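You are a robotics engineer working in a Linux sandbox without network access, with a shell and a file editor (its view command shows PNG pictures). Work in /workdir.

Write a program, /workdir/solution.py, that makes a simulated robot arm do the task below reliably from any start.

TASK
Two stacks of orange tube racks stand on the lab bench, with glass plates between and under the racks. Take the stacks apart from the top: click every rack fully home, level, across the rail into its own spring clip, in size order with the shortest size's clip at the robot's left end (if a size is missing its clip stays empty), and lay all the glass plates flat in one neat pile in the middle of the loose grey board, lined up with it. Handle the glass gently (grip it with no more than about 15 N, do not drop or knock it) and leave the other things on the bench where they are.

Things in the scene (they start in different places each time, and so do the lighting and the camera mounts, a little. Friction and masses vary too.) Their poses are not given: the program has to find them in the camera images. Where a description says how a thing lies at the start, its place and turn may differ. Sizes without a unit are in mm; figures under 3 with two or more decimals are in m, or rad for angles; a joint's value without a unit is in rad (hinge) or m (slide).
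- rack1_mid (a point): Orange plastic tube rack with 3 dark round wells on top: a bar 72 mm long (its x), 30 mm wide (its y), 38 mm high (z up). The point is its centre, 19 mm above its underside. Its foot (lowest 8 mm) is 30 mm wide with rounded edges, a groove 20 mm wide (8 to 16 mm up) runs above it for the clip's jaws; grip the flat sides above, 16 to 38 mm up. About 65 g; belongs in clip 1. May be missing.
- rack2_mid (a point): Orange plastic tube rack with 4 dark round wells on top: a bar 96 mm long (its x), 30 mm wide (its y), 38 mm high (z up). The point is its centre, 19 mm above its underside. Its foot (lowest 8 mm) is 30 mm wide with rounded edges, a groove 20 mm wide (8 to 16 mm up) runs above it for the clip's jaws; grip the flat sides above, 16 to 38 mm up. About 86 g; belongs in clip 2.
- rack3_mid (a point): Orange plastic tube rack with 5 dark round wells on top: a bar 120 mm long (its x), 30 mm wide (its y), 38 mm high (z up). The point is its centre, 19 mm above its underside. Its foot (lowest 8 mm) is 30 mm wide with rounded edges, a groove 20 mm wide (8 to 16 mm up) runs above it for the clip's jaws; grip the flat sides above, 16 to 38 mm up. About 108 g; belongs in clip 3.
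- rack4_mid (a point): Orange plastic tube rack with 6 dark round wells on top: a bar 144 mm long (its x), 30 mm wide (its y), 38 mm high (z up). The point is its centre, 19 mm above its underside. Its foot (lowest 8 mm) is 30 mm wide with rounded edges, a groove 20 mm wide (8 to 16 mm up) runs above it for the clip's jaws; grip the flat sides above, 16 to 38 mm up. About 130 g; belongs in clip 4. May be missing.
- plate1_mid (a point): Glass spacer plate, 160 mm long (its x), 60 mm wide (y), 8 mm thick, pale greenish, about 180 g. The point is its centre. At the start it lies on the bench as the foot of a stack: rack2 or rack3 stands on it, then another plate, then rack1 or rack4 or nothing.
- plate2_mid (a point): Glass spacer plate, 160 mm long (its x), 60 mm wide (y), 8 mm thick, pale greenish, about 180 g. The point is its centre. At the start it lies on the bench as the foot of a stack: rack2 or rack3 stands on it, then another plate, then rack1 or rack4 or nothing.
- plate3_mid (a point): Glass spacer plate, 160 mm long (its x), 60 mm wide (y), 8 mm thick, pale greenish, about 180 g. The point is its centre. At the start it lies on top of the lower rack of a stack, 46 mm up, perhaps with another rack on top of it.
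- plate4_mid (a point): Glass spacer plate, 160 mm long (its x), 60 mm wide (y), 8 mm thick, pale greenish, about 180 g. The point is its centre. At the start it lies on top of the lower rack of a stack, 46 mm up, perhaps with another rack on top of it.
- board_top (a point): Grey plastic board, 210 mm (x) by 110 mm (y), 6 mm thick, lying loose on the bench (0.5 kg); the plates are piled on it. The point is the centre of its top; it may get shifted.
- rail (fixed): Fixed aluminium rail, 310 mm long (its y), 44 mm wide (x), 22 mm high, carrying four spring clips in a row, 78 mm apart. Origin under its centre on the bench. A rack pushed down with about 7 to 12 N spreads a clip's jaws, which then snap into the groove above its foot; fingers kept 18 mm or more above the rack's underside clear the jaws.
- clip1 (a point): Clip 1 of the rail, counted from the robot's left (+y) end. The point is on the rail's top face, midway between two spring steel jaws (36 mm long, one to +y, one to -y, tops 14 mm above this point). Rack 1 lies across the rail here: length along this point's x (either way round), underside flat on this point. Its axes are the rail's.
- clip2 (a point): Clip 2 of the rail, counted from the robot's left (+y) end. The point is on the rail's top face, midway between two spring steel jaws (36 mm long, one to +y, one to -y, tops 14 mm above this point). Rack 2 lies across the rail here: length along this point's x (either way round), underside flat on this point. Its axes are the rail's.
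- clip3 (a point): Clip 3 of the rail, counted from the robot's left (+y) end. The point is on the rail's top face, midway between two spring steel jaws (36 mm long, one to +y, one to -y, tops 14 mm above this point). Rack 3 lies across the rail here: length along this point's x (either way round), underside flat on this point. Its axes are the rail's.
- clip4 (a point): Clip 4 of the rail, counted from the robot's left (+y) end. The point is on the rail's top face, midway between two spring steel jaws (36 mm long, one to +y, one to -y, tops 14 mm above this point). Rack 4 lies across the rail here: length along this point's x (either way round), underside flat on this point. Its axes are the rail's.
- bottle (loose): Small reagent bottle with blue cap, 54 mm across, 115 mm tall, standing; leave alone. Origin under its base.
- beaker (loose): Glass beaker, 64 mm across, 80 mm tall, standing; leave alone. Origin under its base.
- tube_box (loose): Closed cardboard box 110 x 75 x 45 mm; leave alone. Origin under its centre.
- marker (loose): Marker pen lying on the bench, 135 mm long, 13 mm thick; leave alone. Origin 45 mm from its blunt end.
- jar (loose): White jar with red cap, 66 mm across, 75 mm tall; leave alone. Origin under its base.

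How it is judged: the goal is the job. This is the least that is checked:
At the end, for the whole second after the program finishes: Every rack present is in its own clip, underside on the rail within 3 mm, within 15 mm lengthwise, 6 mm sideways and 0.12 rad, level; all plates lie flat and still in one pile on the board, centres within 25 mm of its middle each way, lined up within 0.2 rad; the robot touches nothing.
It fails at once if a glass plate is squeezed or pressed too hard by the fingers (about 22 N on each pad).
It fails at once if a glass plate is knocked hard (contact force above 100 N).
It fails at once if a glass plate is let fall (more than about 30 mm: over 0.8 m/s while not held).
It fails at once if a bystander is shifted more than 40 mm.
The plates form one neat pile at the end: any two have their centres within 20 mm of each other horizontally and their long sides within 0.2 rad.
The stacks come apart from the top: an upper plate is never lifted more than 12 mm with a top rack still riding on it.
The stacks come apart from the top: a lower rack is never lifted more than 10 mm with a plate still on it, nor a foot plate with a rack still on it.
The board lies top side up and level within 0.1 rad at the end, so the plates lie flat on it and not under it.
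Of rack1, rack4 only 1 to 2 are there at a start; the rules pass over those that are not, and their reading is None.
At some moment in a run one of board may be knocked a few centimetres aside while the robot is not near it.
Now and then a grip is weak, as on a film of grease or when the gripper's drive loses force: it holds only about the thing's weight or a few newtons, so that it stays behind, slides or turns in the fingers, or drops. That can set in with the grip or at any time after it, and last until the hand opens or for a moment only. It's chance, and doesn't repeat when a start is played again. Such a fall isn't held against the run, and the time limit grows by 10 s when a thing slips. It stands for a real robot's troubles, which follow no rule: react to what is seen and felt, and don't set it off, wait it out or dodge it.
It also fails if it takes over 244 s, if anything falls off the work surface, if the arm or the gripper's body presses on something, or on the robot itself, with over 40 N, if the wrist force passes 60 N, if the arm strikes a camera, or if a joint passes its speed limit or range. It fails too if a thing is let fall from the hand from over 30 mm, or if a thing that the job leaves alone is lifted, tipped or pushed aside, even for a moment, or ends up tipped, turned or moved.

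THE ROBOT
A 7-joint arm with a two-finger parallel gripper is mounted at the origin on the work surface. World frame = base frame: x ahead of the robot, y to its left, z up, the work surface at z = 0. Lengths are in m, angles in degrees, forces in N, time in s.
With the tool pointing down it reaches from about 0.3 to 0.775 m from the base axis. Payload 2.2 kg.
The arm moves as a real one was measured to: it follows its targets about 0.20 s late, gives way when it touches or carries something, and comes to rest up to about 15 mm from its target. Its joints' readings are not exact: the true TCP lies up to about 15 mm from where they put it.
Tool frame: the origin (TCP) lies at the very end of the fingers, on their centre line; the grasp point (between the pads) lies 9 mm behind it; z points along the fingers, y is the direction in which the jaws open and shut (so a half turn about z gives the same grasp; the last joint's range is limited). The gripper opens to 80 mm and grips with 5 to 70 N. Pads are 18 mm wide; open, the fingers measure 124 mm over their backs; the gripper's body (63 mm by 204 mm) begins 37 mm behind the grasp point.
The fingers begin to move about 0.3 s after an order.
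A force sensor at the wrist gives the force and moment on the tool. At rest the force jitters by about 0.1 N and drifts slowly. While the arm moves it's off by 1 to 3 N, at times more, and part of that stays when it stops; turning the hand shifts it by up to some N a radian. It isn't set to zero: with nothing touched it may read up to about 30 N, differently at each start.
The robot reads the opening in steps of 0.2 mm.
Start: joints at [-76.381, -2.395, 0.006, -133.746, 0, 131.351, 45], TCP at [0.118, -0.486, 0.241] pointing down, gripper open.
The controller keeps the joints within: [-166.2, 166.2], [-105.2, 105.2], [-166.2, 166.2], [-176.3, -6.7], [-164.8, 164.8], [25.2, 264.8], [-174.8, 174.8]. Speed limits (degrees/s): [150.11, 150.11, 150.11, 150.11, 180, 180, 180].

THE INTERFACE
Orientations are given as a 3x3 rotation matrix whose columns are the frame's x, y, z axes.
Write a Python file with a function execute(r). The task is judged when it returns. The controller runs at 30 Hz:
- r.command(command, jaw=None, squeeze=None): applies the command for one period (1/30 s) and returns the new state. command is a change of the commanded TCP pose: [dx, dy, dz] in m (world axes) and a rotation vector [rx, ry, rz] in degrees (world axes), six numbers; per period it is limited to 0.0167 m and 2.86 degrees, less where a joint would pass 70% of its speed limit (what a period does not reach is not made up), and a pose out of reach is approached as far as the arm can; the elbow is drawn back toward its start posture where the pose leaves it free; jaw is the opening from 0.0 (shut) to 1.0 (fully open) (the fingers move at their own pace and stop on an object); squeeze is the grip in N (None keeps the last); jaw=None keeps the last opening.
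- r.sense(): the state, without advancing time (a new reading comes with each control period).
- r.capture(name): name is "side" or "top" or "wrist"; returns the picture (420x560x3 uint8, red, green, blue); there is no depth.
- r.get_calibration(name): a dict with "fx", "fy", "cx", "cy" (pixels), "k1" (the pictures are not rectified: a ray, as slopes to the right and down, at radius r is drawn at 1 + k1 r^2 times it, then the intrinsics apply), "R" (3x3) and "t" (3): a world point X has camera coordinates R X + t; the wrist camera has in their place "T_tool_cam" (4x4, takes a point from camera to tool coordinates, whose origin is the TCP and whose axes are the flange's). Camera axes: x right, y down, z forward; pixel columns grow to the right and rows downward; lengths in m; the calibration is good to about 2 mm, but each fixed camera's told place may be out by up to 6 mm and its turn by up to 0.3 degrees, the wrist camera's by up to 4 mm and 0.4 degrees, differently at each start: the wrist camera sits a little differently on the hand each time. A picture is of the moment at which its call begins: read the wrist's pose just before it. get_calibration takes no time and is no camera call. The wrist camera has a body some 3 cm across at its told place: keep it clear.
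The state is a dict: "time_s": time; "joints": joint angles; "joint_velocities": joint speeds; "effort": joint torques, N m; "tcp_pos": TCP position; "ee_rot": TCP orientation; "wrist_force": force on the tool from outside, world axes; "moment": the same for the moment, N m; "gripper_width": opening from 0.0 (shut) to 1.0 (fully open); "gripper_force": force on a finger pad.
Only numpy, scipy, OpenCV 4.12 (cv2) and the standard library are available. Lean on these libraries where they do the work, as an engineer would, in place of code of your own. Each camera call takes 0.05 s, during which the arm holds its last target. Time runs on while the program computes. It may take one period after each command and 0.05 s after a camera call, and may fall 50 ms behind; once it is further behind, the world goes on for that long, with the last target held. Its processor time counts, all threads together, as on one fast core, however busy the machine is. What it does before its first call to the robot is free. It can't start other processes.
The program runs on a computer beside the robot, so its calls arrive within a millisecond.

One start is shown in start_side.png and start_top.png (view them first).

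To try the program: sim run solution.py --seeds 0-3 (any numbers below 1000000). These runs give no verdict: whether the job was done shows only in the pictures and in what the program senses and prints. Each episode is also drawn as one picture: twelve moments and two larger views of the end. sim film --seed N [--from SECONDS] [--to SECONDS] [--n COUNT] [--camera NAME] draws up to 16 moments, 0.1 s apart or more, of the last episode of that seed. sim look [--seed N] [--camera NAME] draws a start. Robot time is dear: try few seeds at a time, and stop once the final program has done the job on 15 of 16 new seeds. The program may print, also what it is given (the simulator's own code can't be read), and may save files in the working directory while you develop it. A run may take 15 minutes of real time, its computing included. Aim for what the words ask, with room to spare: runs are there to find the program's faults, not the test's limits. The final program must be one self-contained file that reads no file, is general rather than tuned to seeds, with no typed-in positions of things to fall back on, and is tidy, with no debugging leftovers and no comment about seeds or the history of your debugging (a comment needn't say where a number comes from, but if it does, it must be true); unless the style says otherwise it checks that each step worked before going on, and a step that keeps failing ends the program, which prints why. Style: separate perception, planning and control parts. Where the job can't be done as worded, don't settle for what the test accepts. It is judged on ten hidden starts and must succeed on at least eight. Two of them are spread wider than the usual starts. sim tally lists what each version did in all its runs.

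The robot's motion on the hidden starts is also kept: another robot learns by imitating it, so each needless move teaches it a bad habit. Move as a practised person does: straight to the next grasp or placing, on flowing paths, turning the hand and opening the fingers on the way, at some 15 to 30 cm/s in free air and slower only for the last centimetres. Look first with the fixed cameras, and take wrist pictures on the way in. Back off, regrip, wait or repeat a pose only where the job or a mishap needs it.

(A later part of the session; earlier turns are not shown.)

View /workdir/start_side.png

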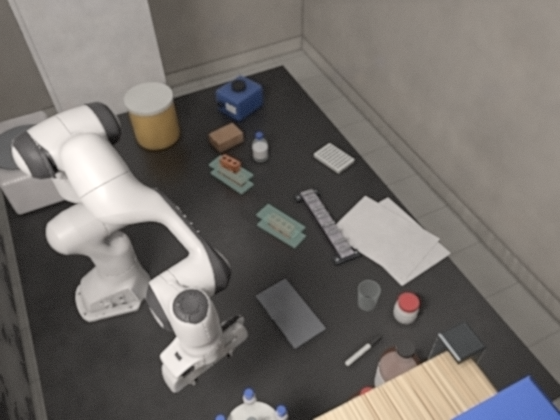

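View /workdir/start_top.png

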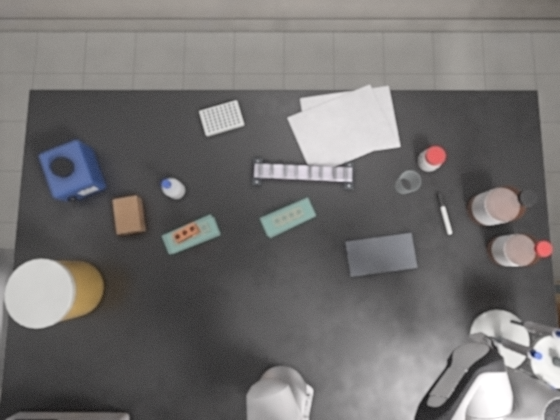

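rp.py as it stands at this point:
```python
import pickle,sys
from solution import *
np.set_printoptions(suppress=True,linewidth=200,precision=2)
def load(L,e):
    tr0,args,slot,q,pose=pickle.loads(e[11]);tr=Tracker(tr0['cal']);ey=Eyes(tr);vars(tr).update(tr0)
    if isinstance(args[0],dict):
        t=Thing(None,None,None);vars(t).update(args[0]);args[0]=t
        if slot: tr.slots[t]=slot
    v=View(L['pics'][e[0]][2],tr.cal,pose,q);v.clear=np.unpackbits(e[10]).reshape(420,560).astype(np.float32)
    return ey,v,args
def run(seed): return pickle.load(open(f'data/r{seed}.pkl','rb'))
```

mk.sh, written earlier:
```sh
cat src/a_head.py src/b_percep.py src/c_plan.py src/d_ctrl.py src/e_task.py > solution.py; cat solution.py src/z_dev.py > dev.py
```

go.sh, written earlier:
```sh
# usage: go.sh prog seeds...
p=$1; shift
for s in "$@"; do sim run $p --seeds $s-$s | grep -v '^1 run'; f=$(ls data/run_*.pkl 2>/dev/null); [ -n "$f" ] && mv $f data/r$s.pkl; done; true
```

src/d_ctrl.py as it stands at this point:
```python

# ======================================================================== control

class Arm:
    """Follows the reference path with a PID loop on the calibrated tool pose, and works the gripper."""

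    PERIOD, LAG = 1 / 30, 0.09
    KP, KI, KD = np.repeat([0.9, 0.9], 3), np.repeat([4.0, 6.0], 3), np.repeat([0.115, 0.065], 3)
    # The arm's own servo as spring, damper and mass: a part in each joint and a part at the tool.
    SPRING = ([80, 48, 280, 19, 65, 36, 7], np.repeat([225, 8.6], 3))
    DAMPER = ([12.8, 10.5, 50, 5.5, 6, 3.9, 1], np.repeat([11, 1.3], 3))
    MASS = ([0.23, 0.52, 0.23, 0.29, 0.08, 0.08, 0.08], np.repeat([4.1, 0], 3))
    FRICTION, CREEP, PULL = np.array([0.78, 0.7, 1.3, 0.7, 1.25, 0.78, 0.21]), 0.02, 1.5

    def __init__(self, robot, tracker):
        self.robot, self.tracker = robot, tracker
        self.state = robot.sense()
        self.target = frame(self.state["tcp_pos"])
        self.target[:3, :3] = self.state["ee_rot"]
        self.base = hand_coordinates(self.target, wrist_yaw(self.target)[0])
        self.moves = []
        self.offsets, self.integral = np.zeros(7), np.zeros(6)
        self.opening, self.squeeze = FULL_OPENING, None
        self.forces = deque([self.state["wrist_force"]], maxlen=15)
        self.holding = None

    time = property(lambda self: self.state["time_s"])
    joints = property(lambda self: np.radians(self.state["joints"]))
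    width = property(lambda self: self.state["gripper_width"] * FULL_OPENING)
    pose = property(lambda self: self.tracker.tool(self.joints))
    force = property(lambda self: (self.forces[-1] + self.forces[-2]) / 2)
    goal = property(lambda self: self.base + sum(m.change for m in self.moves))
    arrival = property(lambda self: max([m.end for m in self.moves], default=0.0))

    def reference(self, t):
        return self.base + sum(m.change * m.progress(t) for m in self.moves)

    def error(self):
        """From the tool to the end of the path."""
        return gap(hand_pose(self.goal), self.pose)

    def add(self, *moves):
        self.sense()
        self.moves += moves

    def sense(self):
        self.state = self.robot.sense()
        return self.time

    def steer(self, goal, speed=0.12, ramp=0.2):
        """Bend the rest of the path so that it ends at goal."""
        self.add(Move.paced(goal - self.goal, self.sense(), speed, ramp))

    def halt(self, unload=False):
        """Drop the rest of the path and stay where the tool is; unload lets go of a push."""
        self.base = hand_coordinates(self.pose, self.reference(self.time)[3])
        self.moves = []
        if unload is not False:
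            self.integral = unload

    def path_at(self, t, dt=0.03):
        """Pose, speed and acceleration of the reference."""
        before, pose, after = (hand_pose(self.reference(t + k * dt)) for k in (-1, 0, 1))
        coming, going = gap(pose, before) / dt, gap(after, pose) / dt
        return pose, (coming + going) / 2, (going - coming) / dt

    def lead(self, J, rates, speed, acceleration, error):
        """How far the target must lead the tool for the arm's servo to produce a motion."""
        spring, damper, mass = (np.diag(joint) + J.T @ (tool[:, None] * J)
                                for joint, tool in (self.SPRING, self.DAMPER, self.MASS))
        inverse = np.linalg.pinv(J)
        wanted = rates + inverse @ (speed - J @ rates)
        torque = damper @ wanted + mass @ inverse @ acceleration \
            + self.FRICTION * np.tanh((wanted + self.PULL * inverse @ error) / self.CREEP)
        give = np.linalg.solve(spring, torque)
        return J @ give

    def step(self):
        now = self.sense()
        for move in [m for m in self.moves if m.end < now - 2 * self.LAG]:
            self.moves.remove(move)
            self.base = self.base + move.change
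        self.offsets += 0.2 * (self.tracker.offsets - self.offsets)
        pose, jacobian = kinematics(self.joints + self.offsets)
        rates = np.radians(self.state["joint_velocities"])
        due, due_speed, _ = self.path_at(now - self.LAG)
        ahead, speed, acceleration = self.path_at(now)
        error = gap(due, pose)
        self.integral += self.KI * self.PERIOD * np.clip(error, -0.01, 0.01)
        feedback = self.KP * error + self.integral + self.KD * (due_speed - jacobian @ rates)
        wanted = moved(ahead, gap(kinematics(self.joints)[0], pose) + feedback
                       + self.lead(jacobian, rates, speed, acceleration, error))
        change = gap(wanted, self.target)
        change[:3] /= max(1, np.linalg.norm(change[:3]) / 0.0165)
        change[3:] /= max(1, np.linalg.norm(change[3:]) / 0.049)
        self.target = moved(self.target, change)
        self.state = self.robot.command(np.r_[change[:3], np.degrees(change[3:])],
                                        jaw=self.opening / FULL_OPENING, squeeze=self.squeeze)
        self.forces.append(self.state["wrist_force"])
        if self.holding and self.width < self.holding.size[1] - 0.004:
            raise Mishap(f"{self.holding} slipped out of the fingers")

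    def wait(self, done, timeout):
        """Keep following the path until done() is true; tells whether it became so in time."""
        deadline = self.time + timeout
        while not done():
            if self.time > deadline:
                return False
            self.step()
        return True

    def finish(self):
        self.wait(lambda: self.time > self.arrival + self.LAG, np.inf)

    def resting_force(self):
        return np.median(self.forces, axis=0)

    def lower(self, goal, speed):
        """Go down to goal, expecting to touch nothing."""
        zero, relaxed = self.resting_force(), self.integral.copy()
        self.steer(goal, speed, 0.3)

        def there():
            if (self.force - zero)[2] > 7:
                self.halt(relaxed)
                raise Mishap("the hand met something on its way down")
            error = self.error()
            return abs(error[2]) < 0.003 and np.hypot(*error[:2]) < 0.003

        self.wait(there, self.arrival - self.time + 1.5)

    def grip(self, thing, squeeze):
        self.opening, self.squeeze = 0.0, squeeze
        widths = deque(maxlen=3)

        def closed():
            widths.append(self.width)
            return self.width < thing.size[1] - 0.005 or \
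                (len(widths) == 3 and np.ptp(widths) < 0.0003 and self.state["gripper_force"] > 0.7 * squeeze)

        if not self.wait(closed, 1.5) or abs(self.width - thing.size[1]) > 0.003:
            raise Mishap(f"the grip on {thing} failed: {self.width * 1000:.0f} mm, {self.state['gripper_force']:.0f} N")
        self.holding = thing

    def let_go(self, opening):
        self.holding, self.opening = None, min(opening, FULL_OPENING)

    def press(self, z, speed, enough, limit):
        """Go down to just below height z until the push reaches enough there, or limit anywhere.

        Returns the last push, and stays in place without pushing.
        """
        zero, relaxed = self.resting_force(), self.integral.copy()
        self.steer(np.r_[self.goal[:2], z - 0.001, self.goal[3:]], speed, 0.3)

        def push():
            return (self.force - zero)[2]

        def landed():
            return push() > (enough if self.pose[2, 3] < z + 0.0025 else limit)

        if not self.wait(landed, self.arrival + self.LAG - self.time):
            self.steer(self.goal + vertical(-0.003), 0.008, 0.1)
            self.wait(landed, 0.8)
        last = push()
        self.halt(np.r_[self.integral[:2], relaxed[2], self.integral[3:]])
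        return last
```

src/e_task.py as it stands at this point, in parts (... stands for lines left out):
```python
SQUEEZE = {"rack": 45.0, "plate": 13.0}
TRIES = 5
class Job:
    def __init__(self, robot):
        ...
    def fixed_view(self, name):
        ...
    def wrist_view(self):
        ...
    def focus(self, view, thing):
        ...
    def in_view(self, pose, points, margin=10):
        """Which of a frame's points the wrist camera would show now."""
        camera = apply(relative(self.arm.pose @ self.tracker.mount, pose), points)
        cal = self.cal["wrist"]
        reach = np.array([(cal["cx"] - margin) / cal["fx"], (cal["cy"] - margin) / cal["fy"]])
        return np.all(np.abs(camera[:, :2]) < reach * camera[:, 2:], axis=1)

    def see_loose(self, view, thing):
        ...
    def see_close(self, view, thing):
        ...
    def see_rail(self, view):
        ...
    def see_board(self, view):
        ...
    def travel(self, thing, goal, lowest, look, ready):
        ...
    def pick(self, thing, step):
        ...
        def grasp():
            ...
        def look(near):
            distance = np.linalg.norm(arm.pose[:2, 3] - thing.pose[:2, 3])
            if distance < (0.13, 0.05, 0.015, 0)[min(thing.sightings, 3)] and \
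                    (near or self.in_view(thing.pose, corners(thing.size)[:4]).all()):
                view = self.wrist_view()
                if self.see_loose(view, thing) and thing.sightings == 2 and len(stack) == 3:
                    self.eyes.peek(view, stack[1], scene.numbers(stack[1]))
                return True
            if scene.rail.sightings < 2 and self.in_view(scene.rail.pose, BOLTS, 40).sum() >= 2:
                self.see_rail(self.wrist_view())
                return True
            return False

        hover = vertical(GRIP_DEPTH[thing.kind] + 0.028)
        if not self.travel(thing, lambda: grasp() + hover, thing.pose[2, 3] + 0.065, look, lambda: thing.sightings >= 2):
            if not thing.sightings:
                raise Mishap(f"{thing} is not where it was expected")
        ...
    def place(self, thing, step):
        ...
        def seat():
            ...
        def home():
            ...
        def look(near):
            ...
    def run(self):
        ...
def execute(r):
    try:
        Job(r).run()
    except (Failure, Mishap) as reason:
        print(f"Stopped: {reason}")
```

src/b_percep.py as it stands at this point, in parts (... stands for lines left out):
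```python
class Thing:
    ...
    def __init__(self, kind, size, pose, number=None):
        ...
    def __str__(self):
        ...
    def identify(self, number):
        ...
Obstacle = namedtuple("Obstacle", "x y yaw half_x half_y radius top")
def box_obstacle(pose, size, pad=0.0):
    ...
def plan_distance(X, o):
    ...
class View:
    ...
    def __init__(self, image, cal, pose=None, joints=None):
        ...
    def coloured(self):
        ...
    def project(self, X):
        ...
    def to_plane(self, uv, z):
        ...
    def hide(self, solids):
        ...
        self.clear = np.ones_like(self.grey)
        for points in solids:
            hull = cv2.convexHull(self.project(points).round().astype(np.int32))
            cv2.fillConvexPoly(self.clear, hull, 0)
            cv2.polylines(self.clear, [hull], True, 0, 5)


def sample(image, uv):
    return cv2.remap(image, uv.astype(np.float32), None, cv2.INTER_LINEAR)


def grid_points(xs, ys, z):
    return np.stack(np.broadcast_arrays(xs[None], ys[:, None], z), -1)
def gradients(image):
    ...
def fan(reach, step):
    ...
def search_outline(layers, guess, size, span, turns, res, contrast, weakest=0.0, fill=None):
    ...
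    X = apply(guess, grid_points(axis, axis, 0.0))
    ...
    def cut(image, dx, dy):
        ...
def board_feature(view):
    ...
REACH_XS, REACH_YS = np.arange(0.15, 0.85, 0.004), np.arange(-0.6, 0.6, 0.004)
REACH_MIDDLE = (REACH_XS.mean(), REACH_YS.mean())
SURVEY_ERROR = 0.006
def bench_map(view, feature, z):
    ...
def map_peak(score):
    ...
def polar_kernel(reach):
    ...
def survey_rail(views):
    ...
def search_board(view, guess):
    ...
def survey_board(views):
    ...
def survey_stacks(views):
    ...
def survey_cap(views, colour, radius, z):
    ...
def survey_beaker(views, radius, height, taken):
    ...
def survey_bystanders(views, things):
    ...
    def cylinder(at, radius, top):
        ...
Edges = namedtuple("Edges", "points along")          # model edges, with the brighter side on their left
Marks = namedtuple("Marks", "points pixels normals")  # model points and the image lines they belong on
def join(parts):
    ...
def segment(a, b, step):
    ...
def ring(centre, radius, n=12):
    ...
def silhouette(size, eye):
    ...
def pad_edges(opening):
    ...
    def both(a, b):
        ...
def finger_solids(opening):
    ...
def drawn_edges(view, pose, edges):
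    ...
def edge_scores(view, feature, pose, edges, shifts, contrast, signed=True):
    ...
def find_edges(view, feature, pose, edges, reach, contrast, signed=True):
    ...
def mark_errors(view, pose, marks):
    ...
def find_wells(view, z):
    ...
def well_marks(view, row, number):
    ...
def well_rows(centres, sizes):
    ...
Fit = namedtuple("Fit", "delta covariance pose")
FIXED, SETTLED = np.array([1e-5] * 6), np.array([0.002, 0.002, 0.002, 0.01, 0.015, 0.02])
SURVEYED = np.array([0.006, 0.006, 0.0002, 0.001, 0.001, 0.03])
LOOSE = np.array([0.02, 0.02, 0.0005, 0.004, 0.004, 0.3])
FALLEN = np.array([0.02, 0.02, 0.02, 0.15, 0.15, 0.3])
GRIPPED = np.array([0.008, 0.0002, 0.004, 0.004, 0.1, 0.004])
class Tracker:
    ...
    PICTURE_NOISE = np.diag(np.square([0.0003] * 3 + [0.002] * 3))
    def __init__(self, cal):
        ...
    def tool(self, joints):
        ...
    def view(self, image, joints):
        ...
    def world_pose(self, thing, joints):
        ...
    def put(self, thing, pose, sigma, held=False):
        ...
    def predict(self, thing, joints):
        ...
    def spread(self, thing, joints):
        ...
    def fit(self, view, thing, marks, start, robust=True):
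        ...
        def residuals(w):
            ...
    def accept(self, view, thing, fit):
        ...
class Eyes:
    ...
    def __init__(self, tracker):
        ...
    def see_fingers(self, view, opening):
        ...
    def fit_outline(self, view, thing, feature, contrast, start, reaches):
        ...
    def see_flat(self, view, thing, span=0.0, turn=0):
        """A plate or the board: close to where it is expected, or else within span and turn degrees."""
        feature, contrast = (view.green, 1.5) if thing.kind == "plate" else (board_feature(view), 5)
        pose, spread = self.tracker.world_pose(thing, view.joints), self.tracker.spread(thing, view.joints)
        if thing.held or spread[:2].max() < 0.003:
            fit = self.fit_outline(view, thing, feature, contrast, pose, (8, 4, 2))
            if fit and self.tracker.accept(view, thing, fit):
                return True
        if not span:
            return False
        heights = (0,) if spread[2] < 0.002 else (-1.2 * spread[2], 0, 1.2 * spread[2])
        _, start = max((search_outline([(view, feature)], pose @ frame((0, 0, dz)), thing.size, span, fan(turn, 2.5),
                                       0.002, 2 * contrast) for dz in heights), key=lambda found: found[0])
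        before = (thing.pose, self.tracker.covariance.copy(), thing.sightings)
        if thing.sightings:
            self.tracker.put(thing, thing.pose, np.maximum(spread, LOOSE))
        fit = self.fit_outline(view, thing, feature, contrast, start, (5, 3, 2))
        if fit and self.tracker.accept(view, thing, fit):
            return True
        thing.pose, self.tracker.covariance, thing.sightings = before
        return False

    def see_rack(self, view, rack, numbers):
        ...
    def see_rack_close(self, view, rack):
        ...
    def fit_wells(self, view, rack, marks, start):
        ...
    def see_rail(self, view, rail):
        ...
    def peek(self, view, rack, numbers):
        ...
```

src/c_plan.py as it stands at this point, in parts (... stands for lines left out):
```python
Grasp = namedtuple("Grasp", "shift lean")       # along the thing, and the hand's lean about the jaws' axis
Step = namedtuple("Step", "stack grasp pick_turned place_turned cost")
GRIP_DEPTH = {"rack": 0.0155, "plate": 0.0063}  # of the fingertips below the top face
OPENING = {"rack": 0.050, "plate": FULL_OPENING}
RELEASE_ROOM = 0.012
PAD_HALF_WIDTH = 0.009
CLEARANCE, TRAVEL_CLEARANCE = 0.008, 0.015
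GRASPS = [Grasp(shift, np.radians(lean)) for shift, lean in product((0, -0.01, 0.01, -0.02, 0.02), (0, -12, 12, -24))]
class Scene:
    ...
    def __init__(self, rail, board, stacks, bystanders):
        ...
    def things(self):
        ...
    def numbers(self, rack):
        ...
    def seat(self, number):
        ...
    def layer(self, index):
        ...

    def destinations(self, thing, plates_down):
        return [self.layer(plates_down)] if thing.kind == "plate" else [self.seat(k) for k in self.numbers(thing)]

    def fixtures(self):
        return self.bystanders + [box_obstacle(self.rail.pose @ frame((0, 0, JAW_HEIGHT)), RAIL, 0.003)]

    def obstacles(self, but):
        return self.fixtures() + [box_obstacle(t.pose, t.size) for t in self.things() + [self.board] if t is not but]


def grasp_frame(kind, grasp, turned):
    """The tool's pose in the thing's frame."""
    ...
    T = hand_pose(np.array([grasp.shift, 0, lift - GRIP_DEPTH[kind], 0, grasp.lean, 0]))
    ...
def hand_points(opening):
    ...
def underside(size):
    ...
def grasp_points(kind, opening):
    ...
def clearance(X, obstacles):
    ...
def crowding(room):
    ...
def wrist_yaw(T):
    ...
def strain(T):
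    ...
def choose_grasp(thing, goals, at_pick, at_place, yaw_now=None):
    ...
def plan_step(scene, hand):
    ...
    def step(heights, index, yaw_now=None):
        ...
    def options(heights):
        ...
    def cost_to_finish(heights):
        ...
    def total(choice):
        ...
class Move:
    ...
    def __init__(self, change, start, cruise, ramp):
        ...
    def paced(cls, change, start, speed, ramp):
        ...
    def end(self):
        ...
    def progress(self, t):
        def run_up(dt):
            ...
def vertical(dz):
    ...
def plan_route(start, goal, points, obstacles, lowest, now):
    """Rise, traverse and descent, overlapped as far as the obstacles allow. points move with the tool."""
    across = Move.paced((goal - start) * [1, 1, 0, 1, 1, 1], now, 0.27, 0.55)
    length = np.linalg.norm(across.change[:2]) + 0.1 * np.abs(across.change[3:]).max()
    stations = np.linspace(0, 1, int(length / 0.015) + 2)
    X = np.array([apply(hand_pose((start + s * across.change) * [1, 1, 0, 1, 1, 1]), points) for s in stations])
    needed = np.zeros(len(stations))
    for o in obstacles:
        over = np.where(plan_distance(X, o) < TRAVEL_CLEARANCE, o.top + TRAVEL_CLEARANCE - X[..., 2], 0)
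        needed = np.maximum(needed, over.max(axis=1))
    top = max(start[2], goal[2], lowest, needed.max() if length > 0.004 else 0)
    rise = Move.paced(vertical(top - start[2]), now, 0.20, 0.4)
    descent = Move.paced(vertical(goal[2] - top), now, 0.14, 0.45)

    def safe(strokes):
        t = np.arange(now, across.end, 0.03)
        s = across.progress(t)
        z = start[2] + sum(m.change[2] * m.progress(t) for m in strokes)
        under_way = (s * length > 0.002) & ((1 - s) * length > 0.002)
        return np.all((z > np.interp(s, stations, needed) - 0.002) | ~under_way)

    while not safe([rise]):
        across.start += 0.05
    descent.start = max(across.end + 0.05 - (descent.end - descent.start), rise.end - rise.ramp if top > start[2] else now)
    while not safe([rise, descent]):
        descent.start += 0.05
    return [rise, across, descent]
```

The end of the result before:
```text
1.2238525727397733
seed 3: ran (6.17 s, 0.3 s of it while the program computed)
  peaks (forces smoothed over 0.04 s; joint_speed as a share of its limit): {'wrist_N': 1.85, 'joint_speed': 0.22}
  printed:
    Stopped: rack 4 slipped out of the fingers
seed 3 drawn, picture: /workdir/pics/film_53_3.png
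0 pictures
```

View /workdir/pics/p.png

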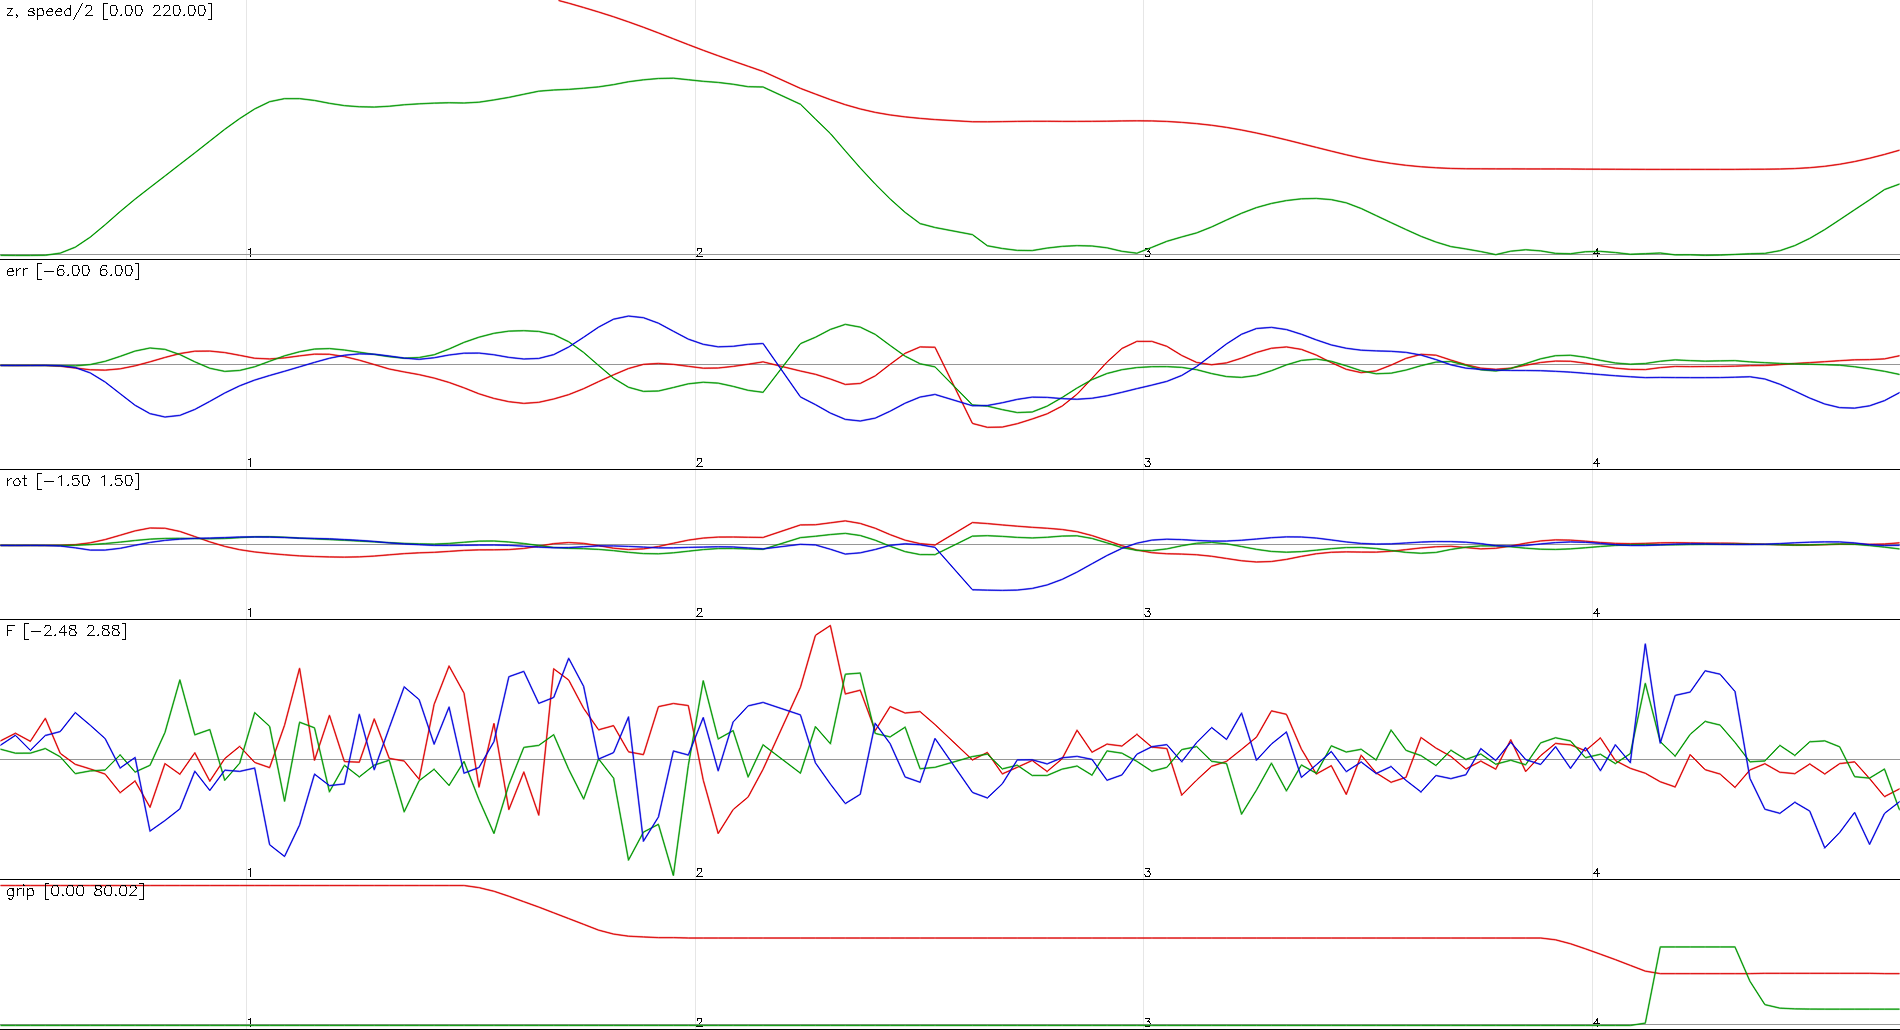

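```bash
cd /workdir; cat > src/d_ctrl.py <<'E'

# ======================================================================== control

class Arm:
    """Follows the reference path with the calibrated tool pose, works the gripper and feels for contact."""

    PERIOD, LAG = 1 / 30, 0.09
    KP, KI, KD = 0.9, np.repeat([4.0, 6.0], 3), np.repeat([0.115, 0.065], 3)
    # The arm's own servo as spring, damper and mass, each with a part in the joints and a part at the tool.
    SPRING = ([80, 48, 280, 19, 65, 36, 7], np.repeat([225, 8.6], 3))
    DAMPER = ([12.8, 10.5, 50, 5.5, 6, 3.9, 1], np.repeat([11, 1.3], 3))
    MASS = ([0.23, 0.52, 0.23, 0.29, 0.08, 0.08, 0.08], np.repeat([4.1, 0], 3))
    FRICTION = np.array([0.78, 0.7, 1.3, 0.7, 1.25, 0.78, 0.21])

    def __init__(self, robot, tracker):
        self.robot, self.tracker = robot, tracker
        self.state = robot.sense()
        self.target = frame(self.state["tcp_pos"])
        self.target[:3, :3] = self.state["ee_rot"]
        self.base, self.moves = hand_coordinates(self.target, wrist_yaw(self.target)[0]), []
        self.offsets, self.integral, self.push = np.zeros(7), np.zeros(6), 0.0
        self.opening, self.squeeze, self.holding = FULL_OPENING, None, None
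        self.forces = deque([self.state["wrist_force"]] * 2, maxlen=15)

    time = property(lambda self: self.state["time_s"])
    joints = property(lambda self: np.radians(self.state["joints"]))
    width = property(lambda self: self.state["gripper_width"] * FULL_OPENING)
    pose = property(lambda self: self.tracker.tool(self.joints))
    goal = property(lambda self: self.base + sum(m.change for m in self.moves))
    arrival = property(lambda self: max([m.end for m in self.moves], default=self.time - self.LAG))
    grip_is_weak = property(lambda self: self.state["gripper_force"] < 0.6 * self.squeeze)

    def sense(self):
        self.state = self.robot.sense()
        return self.time

    def reference(self, t):
        return self.base + sum(m.change * m.progress(t) for m in self.moves)

    def error(self):
        """From the tool to the end of the path."""
        return gap(hand_pose(self.goal), self.pose)

    def steer(self, goal, speed=0.12, ramp=0.2):
        """Bend the rest of the path so that it ends at goal."""
        self.moves.append(Move.paced(goal - self.goal, self.sense(), speed, ramp))

    def brake(self, ramp=0.3):
        """Drop the rest of the path and run out smoothly."""
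        now = self.sense()
        here = self.reference(now)
        run_out = (here - self.reference(now - 0.01)) / 0.01 * ramp
        self.base, self.moves = here - run_out / 2, [Move(run_out, now - ramp, ramp, ramp)]

    def yield_to_contact(self, relaxed):
        """Stay at the height reached and stop pushing; relaxed is the integral from before the contact."""
        self.base, self.moves = self.reference(self.time), []
        self.base[2], self.integral[2], self.push = self.pose[2, 3], relaxed[2], 0.0

    def path_at(self, t, dt=0.03):
        """Pose, speed and acceleration of the reference."""
        before, pose, after = (hand_pose(self.reference(t + k * dt)) for k in (-1, 0, 1))
        coming, going = gap(pose, before) / dt, gap(after, pose) / dt
        return pose, (coming + going) / 2, (going - coming) / dt

    def lead(self, J, rates, speed, acceleration, error):
        """How far the target must lead the tool for the arm's servo to produce a motion and the push."""
        spring, damper, mass = (np.diag(joint) + J.T @ (tool[:, None] * J)
                                for joint, tool in (self.SPRING, self.DAMPER, self.MASS))
        inverse = np.linalg.pinv(J)
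        wanted = rates + inverse @ (speed - J @ rates)
        friction = self.FRICTION * np.tanh((wanted + 1.5 * inverse @ error) / 0.02)
        return J @ np.linalg.solve(spring, damper @ wanted + mass @ inverse @ acceleration + friction - self.push * J[2])

    def step(self):
        now = self.sense()
        self.base = self.base + sum(m.change for m in self.moves if m.end < now - 2 * self.LAG)
        self.moves = [m for m in self.moves if m.end >= now - 2 * self.LAG]
        self.offsets += 0.2 * (self.tracker.offsets - self.offsets)
        pose, jacobian = kinematics(self.joints + self.offsets)
        rates = np.radians(self.state["joint_velocities"])
        due, due_speed, _ = self.path_at(now - self.LAG)
        ahead, speed, acceleration = self.path_at(now)
        error = gap(due, pose)
        self.integral += self.KI * self.PERIOD * np.clip(error, -0.01, 0.01)
        feedback = self.KP * error + self.integral + self.KD * (due_speed - jacobian @ rates)
        misreading = gap(kinematics(self.joints)[0], pose)
        change = gap(moved(ahead, misreading + feedback + self.lead(jacobian, rates, speed, acceleration, error)),
                     self.target)
        change[:3] /= max(1, np.linalg.norm(change[:3]) / 0.0165)
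        change[3:] /= max(1, np.linalg.norm(change[3:]) / 0.049)
        self.target = moved(self.target, change)
        self.state = self.robot.command(np.r_[change[:3], np.degrees(change[3:])],
                                        jaw=self.opening / FULL_OPENING, squeeze=self.squeeze)
        self.forces.append(self.state["wrist_force"])
        if self.holding and self.width < self.holding.size[1] - 0.004:
            raise Mishap(f"{self.holding} slipped out of the fingers")

    def wait(self, done, timeout):
        """Keep following the path until done() is true; tells whether it became so in time."""
        deadline = self.time + timeout
        while not done():
            if self.time > deadline:
                return False
            self.step()
        return True

    def finish(self):
        self.wait(lambda: False, self.arrival + self.LAG - self.time)

    def touch_gauge(self):
        """A function that gives the upward force on the tool, counted from now."""
        zero = np.median(self.forces, axis=0)[2]
        return lambda: (self.forces[-1][2] + self.forces[-2][2]) / 2 - zero

    def lower(self, goal, speed):
        """Go down to goal, expecting to touch nothing; returns as the tool comes close."""
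        gauge, relaxed = self.touch_gauge(), self.integral.copy()
        self.steer(goal, speed, 0.35)
        self.wait(lambda: gauge() > 7 or np.linalg.norm(self.error()[:3]) < 0.004, self.arrival - self.time + 1.0)
        if gauge() > 7:
            self.yield_to_contact(relaxed)
            raise Mishap("the hand met something on its way down")

    def press(self, z, speed, enough, limit):
        """Go down to height z and press until the force reaches enough there, or limit anywhere."""
        gauge, relaxed = self.touch_gauge(), self.integral.copy()
        self.steer(np.r_[self.goal[:2], z - 0.0005, self.goal[3:]], speed, 0.25)
        end = self.arrival
        while self.time < end + 1.0 and self.pose[2, 3] > z - 0.004 \
                and gauge() < (enough if self.pose[2, 3] < z + 0.002 else limit):
            self.push = np.clip(3 * enough * (self.time - end + 0.1), 0, limit)
            self.step()
        self.yield_to_contact(relaxed)

    def grip(self, thing, squeeze):
        self.opening, self.squeeze = 0.0, squeeze
        widths = deque(maxlen=3)

        def closed():
            widths.append(self.width)
            settled = len(widths) == 3 and np.ptp(widths) < 0.0003 and self.width < thing.size[1] + 0.003
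            return self.width < thing.size[1] - 0.004 or settled and not self.grip_is_weak

        if not self.wait(closed, 1.1) or self.width < thing.size[1] - 0.003:
            raise Mishap(f"no firm grip on {thing} ({self.width * 1000:.0f} mm, {self.state['gripper_force']:.0f} N)")
        self.holding = thing

    def open(self, opening):
        """Order the fingers to open; returns a test of whether they are well on their way."""
        self.holding, self.opening = None, min(opening, FULL_OPENING)
        clear = min(self.width + 0.003, self.opening - 0.001)
        self.step()
        return lambda: self.width > clear

E
cat > src/e_task.py <<'E'

# ======================================================================== the task

SQUEEZE = {"rack": 45.0, "plate": 13.0}
TRIES = 5


class Job:
    def __init__(self, robot):
        self.robot = robot
        self.cal = {name: robot.get_calibration(name) for name in ("top", "side", "wrist")}
        self.tracker = Tracker(self.cal["wrist"])
        self.eyes = Eyes(self.tracker)
        self.arm = Arm(robot, self.tracker)
        views = [View(robot.capture(name), self.cal[name]) for name in ("top", "side")]
        rail, board, stacks = survey_rail(views), survey_board(views), survey_stacks(views)
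        self.scene = Scene(rail, board, stacks, survey_bystanders(views, [rail, board] + [s[0] for s in stacks]))
        for thing in (rail, board):
            self.tracker.put(thing, thing.pose, SURVEYED)
        self.eyes.see_fingers(self.picture(), self.arm.width)

    # ------------------------------------------------------------ looking

    def picture(self):
        self.arm.sense()
        return self.tracker.view(self.robot.capture("wrist"), self.arm.joints)

    def focus(self, view, thing):
        """Mask the fingers and whatever stands higher than the thing; a held plate is looked through."""
        tool, held = self.tracker.tool(view.joints), self.arm.holding
        level = self.tracker.world_pose(thing, view.joints)[2, 3] + 0.004
        boxes = [apply(t.pose, corners(t.size)) for t in self.scene.things() if t is not thing]
        solids = [apply(tool, solid) for solid in finger_solids(self.arm.width)]
        glass = []
        if held and held is not thing:
            (glass if held.kind == "plate" else solids).append(apply(tool @ held.pose, corners(held.size)))
        view.hide(solids + [box for box in boxes if box[:, 2].max() > level], glass)
        return view

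    def in_view(self, pose, points, margin):
        """Which of a frame's points the wrist camera would show now."""
        camera = apply(relative(self.arm.pose @ self.tracker.mount, pose), points)
        cal = self.cal["wrist"]
        reach = np.array([(cal["cx"] - margin) / cal["fx"], (cal["cy"] - margin) / cal["fy"]])
        return np.all(np.abs(camera[:, :2]) < reach * camera[:, 2:], axis=1)

    def see_loose(self, view, thing):
        self.focus(view, thing)
        if thing.kind == "rack":
            return self.eyes.see_rack(view, thing, self.scene.numbers(thing))
        return self.eyes.see_flat(view, thing, 0.03, 40)

    def see_close(self, view, thing):
        self.focus(view, thing)
        return self.eyes.see_rack_close(view, thing) if thing.kind == "rack" else self.eyes.see_flat(view, thing)

    def see_rail(self, view):
        return self.eyes.see_rail(self.focus(view, self.scene.rail), self.scene.rail)

    def see_board(self, view):
        board = self.scene.board
        before = board.pose
        seen = self.eyes.see_flat(self.focus(view, board), board, 0.06, 20)
        if np.linalg.norm(gap(board.pose, before)[:2]) > 0.006 and self.arm.time > 1:
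            print("board moved", round(self.arm.time, 1), (gap(board.pose, before) * 1000).round())
            for plate in self.scene.pile:
                self.tracker.put(plate, board.pose @ relative(before, plate.pose), LOOSE)
        return seen

    # ------------------------------------------------------------ moving

    def set_off(self, goal, lowest, opening):
        """Start along a clear route to goal; returns its rise and its descent."""
        arm, held = self.arm, self.arm.holding
        points = hand_points(opening)
        if held:
            points = np.vstack([points, apply(held.pose, underside(held.size))])
        rise, across, descent = plan_route(arm.goal, goal, points, self.scene.obstacles(), lowest, arm.sense())
        arm.moves += [rise, across, descent]
        return rise, descent

    def travel(self, goal, lowest, opening, look, ready):
        """Fly to goal(), steering by the pictures that look takes on the way.

        Returns once ready, just before the end of the path, so that the next stroke flows on from it.
        """
        arm = self.arm
        rise, descent = self.set_off(goal(), lowest, opening)
        next_look = 0.0
        while arm.time < descent.end + 1.5:
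            arm.step()
            if not arm.holding and arm.time > rise.start + 0.2:
                arm.opening = opening
            if arm.time > next_look and look(arm.time > descent.end):
                next_look = arm.time + 0.2
                if np.abs(goal() - arm.goal).max() > 0.0003:
                    arm.steer(goal())
            if arm.time > max(descent.end - 0.3, arm.arrival - 0.35) and ready():
                return True
        return False

    def pick(self, thing, step):
        arm, scene, stack = self.arm, self.scene, self.scene.stacks[step.stack]
        self.tracker.put(thing, thing.pose, LOOSE)
        tool = grasp_frame(thing.kind, step.grasp, step.pick_turned)
        yaw = wrist_yaw(thing.pose @ tool)[0]
        seen_from = np.inf

        def grasp():
            return hand_coordinates(thing.pose @ tool, yaw)

        def look(late):
            nonlocal seen_from
            distance = np.linalg.norm(arm.error()[:2])
            if distance < min(0.10, 0.5 * seen_from) and seen_from > 0.02 and \
                    (late or self.in_view(thing.pose, 0.9 * corners(thing.size)[:4], 10).all()):
                view = self.picture()
                if self.see_loose(view, thing):
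                    seen_from = np.linalg.norm(gap(hand_pose(grasp()), arm.pose)[:2])
                    if len(stack) == 3 and seen_from < 0.03 and not stack[1].number:
                        self.eyes.peek(view, stack[1], scene.numbers(stack[1]))
                return True
            if scene.rail.sightings < 2 and self.in_view(scene.rail.pose, BOLTS, 40).sum() >= 2 and distance > 0.1:
                self.see_rail(self.picture())
                return True
            return False

        hover = vertical(GRIP_DEPTH[thing.kind] + 0.032)
        self.travel(lambda: grasp() + hover, thing.pose[2, 3] + 0.075, OPENING[thing.kind], look, lambda: seen_from < 0.04)
        if not thing.sightings:
            raise Mishap(f"{thing} is not where it was expected")
        arm.lower(grasp(), 0.07)
        arm.grip(thing, SQUEEZE[thing.kind])
        gripped = hand_coordinates(relative(thing.pose, arm.pose), np.pi * step.pick_turned)
        centred = hand_pose(np.array([gripped[0], 0, gripped[2], np.pi * step.pick_turned, gripped[4], 0]))
        self.tracker.put(thing, np.linalg.inv(centred), GRIPPED, held=True)
        stack.pop()

    def place(self, thing, step):
        arm, scene = self.arm, self.scene
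        is_rack = thing.kind == "rack"
        base = scene.rail if is_rack else scene.board
        turn = HALF_TURN if step.pick_turned != step.place_turned else np.eye(4)
        seen_from = checked_from = np.inf

        def seat():
            return (scene.seat(thing.number) if is_rack else scene.layer(len(scene.pile))) @ turn

        yaw = wrist_yaw(seat() @ np.linalg.inv(thing.pose))[0]

        def home():
            return hand_coordinates(seat() @ np.linalg.inv(thing.pose), yaw)

        def look(late):
            nonlocal seen_from, checked_from
            distance = np.linalg.norm(arm.error()[:2])
            if distance > min(0.11, 0.5 * seen_from) and (checked_from < 0.02 or distance > 0.02) or \
                    max(seen_from, checked_from) < 0.02:
                return False
            view = self.picture()
            if self.see_rail(view) if is_rack else self.see_board(view):
                seen_from = distance
            self.tracker.put(thing, thing.pose, GRIPPED, held=True)
            if self.see_close(view, thing):
                checked_from = distance
            return True

        def ready():
            return seen_from < np.inf and checked_from < 0.02 and np.linalg.norm(arm.error()[:2]) < 0.002

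        hover = vertical(JAW_HEIGHT + 0.010 if is_rack else 0.014)
        self.travel(lambda: home() + hover, home()[2] + 0.07, thing.size[1], look, ready)
        if is_rack:
            arm.press(home()[2], 0.025, 10, 25)
        else:
            arm.press(home()[2], 0.025, 2.8, 6)
        opened = arm.open(thing.size[1] + RELEASE_ROOM)
        self.tracker.put(thing, arm.pose @ thing.pose, SETTLED)
        touch = gap(relative(seat(), thing.pose), np.eye(4))
        (scene.clipped if is_rack else scene.pile).append(thing)
        following = plan_step(scene, arm.goal) if any(scene.stacks) else None
        arm.wait(opened, 1.0)
        ok = self.see_close(self.picture(), thing)
        print(thing, round(arm.time, 1), ok, "%.3f %.3f" % (seen_from, checked_from), (touch * 1000).round(1), (gap(relative(seat() @ frame((0, 0, 0 if is_rack else -.008)), thing.pose), np.eye(4)) * 1000).round(1), np.round(step.grasp, 2), step[2:4], round(step.cost))
        return following

    def run(self):
        step = plan_step(self.scene, self.arm.goal)
        while step:
            thing = self.scene.stacks[step.stack][-1]
            try:
                self.pick(thing, step)
                before = self.arm.pose @ thing.pose
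                step = self.place(thing, step)
            except Mishap as trouble:
                print(round(self.arm.time, 1), trouble)
                if not thing.held or np.linalg.norm((self.arm.pose @ thing.pose - before)[:2, 3]) > 0.02:
                    raise
                self.arm.brake()
                self.arm.wait(self.arm.open(OPENING[thing.kind]), 1.0)
                thing.pose, thing.held = before, False
                self.scene.stacks[step.stack].append(thing)
        self.arm.steer(self.arm.goal + vertical(0.08), 0.2, 0.3)
        self.arm.finish()


def execute(r):
    try:
        Job(r).run()
    except (Failure, Mishap) as reason:
        print(f"Stopped: {reason}")
E
python3 - <<'E'
p='/workdir/src/b_percep.py';s=open(p).read()
a=s.index("    def hide(");b=s.index("def sample(")
s=s[:a]+'''    def hide(self, solids, glass=()):
        """Use every pixel but those behind the solids and on the glass's outlines (convex sets of world points)."""
        self.clear = np.ones_like(self.grey)
        for i, points in enumerate([*solids, *glass]):
            hull = cv2.convexHull(self.project(points).round().astype(np.int32))
            cv2.polylines(self.clear, [hull], True, 0, 7)
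            if i < len(solids):
                cv2.fillConvexPoly(self.clear, hull, 0)


'''+s[b:]
s=s.replace("(board_feature(view), 5)","(board_feature(view), 3.5)")
open(p,'w').write(s)
p='/workdir/src/c_plan.py';s=open(p).read()
s=s.replace("def obstacles(self, but):","def obstacles(self):").replace(" + [self.board] if t is not but]"," + [self.board]]")
s=s.replace("descent.start = max(across.end + 0.05 - (descent.end - descent.start),","descent.start = max(across.end + 0.3 - (descent.end - descent.start),")
s=s.replace("now, 0.14, 0.45)","now, 0.12, 0.45)")
open(p,'w').write(s)
E
cat > dbg.py <<'E'
from rp import *
L=run(sys.argv[1]);a0,b0=map(float,sys.argv[2:4])
of=Tracker.fit
def fit(s,v,t,m,st,**k):
    f=of(s,v,t,m,st,**k);e=mark_errors(v,f.pose,m);S=s.predict(t,v.joints)[2];print('   fit',len(e),'med',np.median(abs(e)).round(2),'max',abs(e).max().round(2),'in',(abs(e)<1.2).sum(),f.delta*1e3,'chi',(f.delta@np.linalg.solve(S,f.delta)).round(1));return f
Tracker.fit=fit
for e in L['ev']:
    if e[4] is False and a0<e[1]<b0:
        ey,v,a=load(L,e);print(e[0],round(e[1],1),e[2:4]);print('  ->',getattr(ey,e[2])(v,*a))
        if 'rack' in e[2]: print('   wells',find_wells(v,ey.tracker.world_pose(a[0],v.joints)[2,3])[1]*1e3)
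E
sh mk.sh; sh go.sh dev.py 3; python3 an.py 3 pf 0 25; python3 dbg.py 3 0 25
```

View /workdir/pics/p.png

```text
seed 3: stopped at 65.71 s: the program stopped with an error, or used up its computing time (65.71 s, 0.28 s of it while the program computed)
  peaks (forces smoothed over 0.04 s; joint_speed as a share of its limit): {'wrist_N': 15.91, 'joint_speed': 0.4}
  printed:
    Traceback (most recent call last):
      File "/workdir/dev.py", line 1352, in execute
        _pk.dump(_L, open('/workdir/data/run_%.3f.pkl' % _L['cal']['top']['t'][0], 'wb'))
        ~~~~~~~~^^^^^^^^^^^^^^^^^^^^^^^^^^^^^^^^^^^^^^^^^^^^^^^^^^^^^^^^^^^^^^^^^^^^^^^^^
    OSError: [Errno 27] File too large
    rack 4 9.4 False 0.000 inf [-0.4  0.2 -1.5  0.4  1.4  0.9] [-0.4  0.2 -1.5  0.4  1.4  0.9] [0. 0.] (0, 0) 1
    rack 1 16.1 True 0.000 0.000 [ 0.3  0.4 -0.  -0.2 -1.2 -0.2] [ 0.3  0.4 -0.  -0.2 -1.2 -0.2] [0. 0.] (0, 0) 0
    plate 23.7 False 0.001 inf [-1.   1.1  0.9 -0.6  0.1 -0.8] [-1.   1.1  0.9 -0.6  0.1 -0.8] [0. 0.] (0, 1) 0
    rack 2 30.4 True 0.001 0.001 [ 0.2  0.2 -0.  -0.3 -1.1  0.3] [ 0.2  0.2 -0.  -0.3 -1.1  0.3] [0. 0.] (0, 0) 1
    board moved 36.1 [-20.  -1.  -0.   1.   0.   1.]
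    plate 38.8 False 0.001 0.001 [-0.8  1.   0.2  0.1  0.4  1. ] [-0.8  1.   0.2  0.1  0.4  1. ] [0. 0.] (0, 1) 0
    rack 3 46.8 True 0.104 0.001 [-0.2  0.3 -0.9  0.   0.6 -1.2] [-0.2  0.3 -0.9  0.   0.6 -1.2] [0. 0.] (0, 0) 1
    plate 56.5 False 0.000 inf [-0.6  1.2  0.4  0.1 -0.4  1. ] [-0.6  1.2  0.4  0.1 -0.4  1. ] [0. 0.] (0, 1) 0
    plate 64.7 True 0.007 0.007 [ 0.5  0.3  0.2 -0.9 -0.6 -3.2] [ 0.5  0.3  0.2 -0.9 -0.6 -3.2] [0. 0.] (0, 1) 1
seed 3 drawn, picture: /workdir/pics/film_54_3.png
Traceback (most recent call last):
  File "/workdir/an.py", line 5, in <module>
    L=pickle.load(open(f'data/r{sys.argv[1]}.pkl','rb'));mode=sys.argv[2];a,b=(map(float,sys.argv[3:5]) if len(sys.argv)>3 else (0,999))
_pickle.UnpicklingError: pickle data was truncated
Traceback (most recent call last):
  File "/workdir/dbg.py", line 2, in <module>
    L=run(sys.argv[1]);a0,b0=map(float,sys.argv[2:4])
  File "/workdir/rp.py", line 11, in run
    def run(seed): return pickle.load(open(f'data/r{seed}.pkl','rb'))
                          ~~~~~~~~~~~^^^^^^^^^^^^^^^^^^^^^^^^^^^^^^^^
_pickle.UnpicklingError: pickle data was truncated
```

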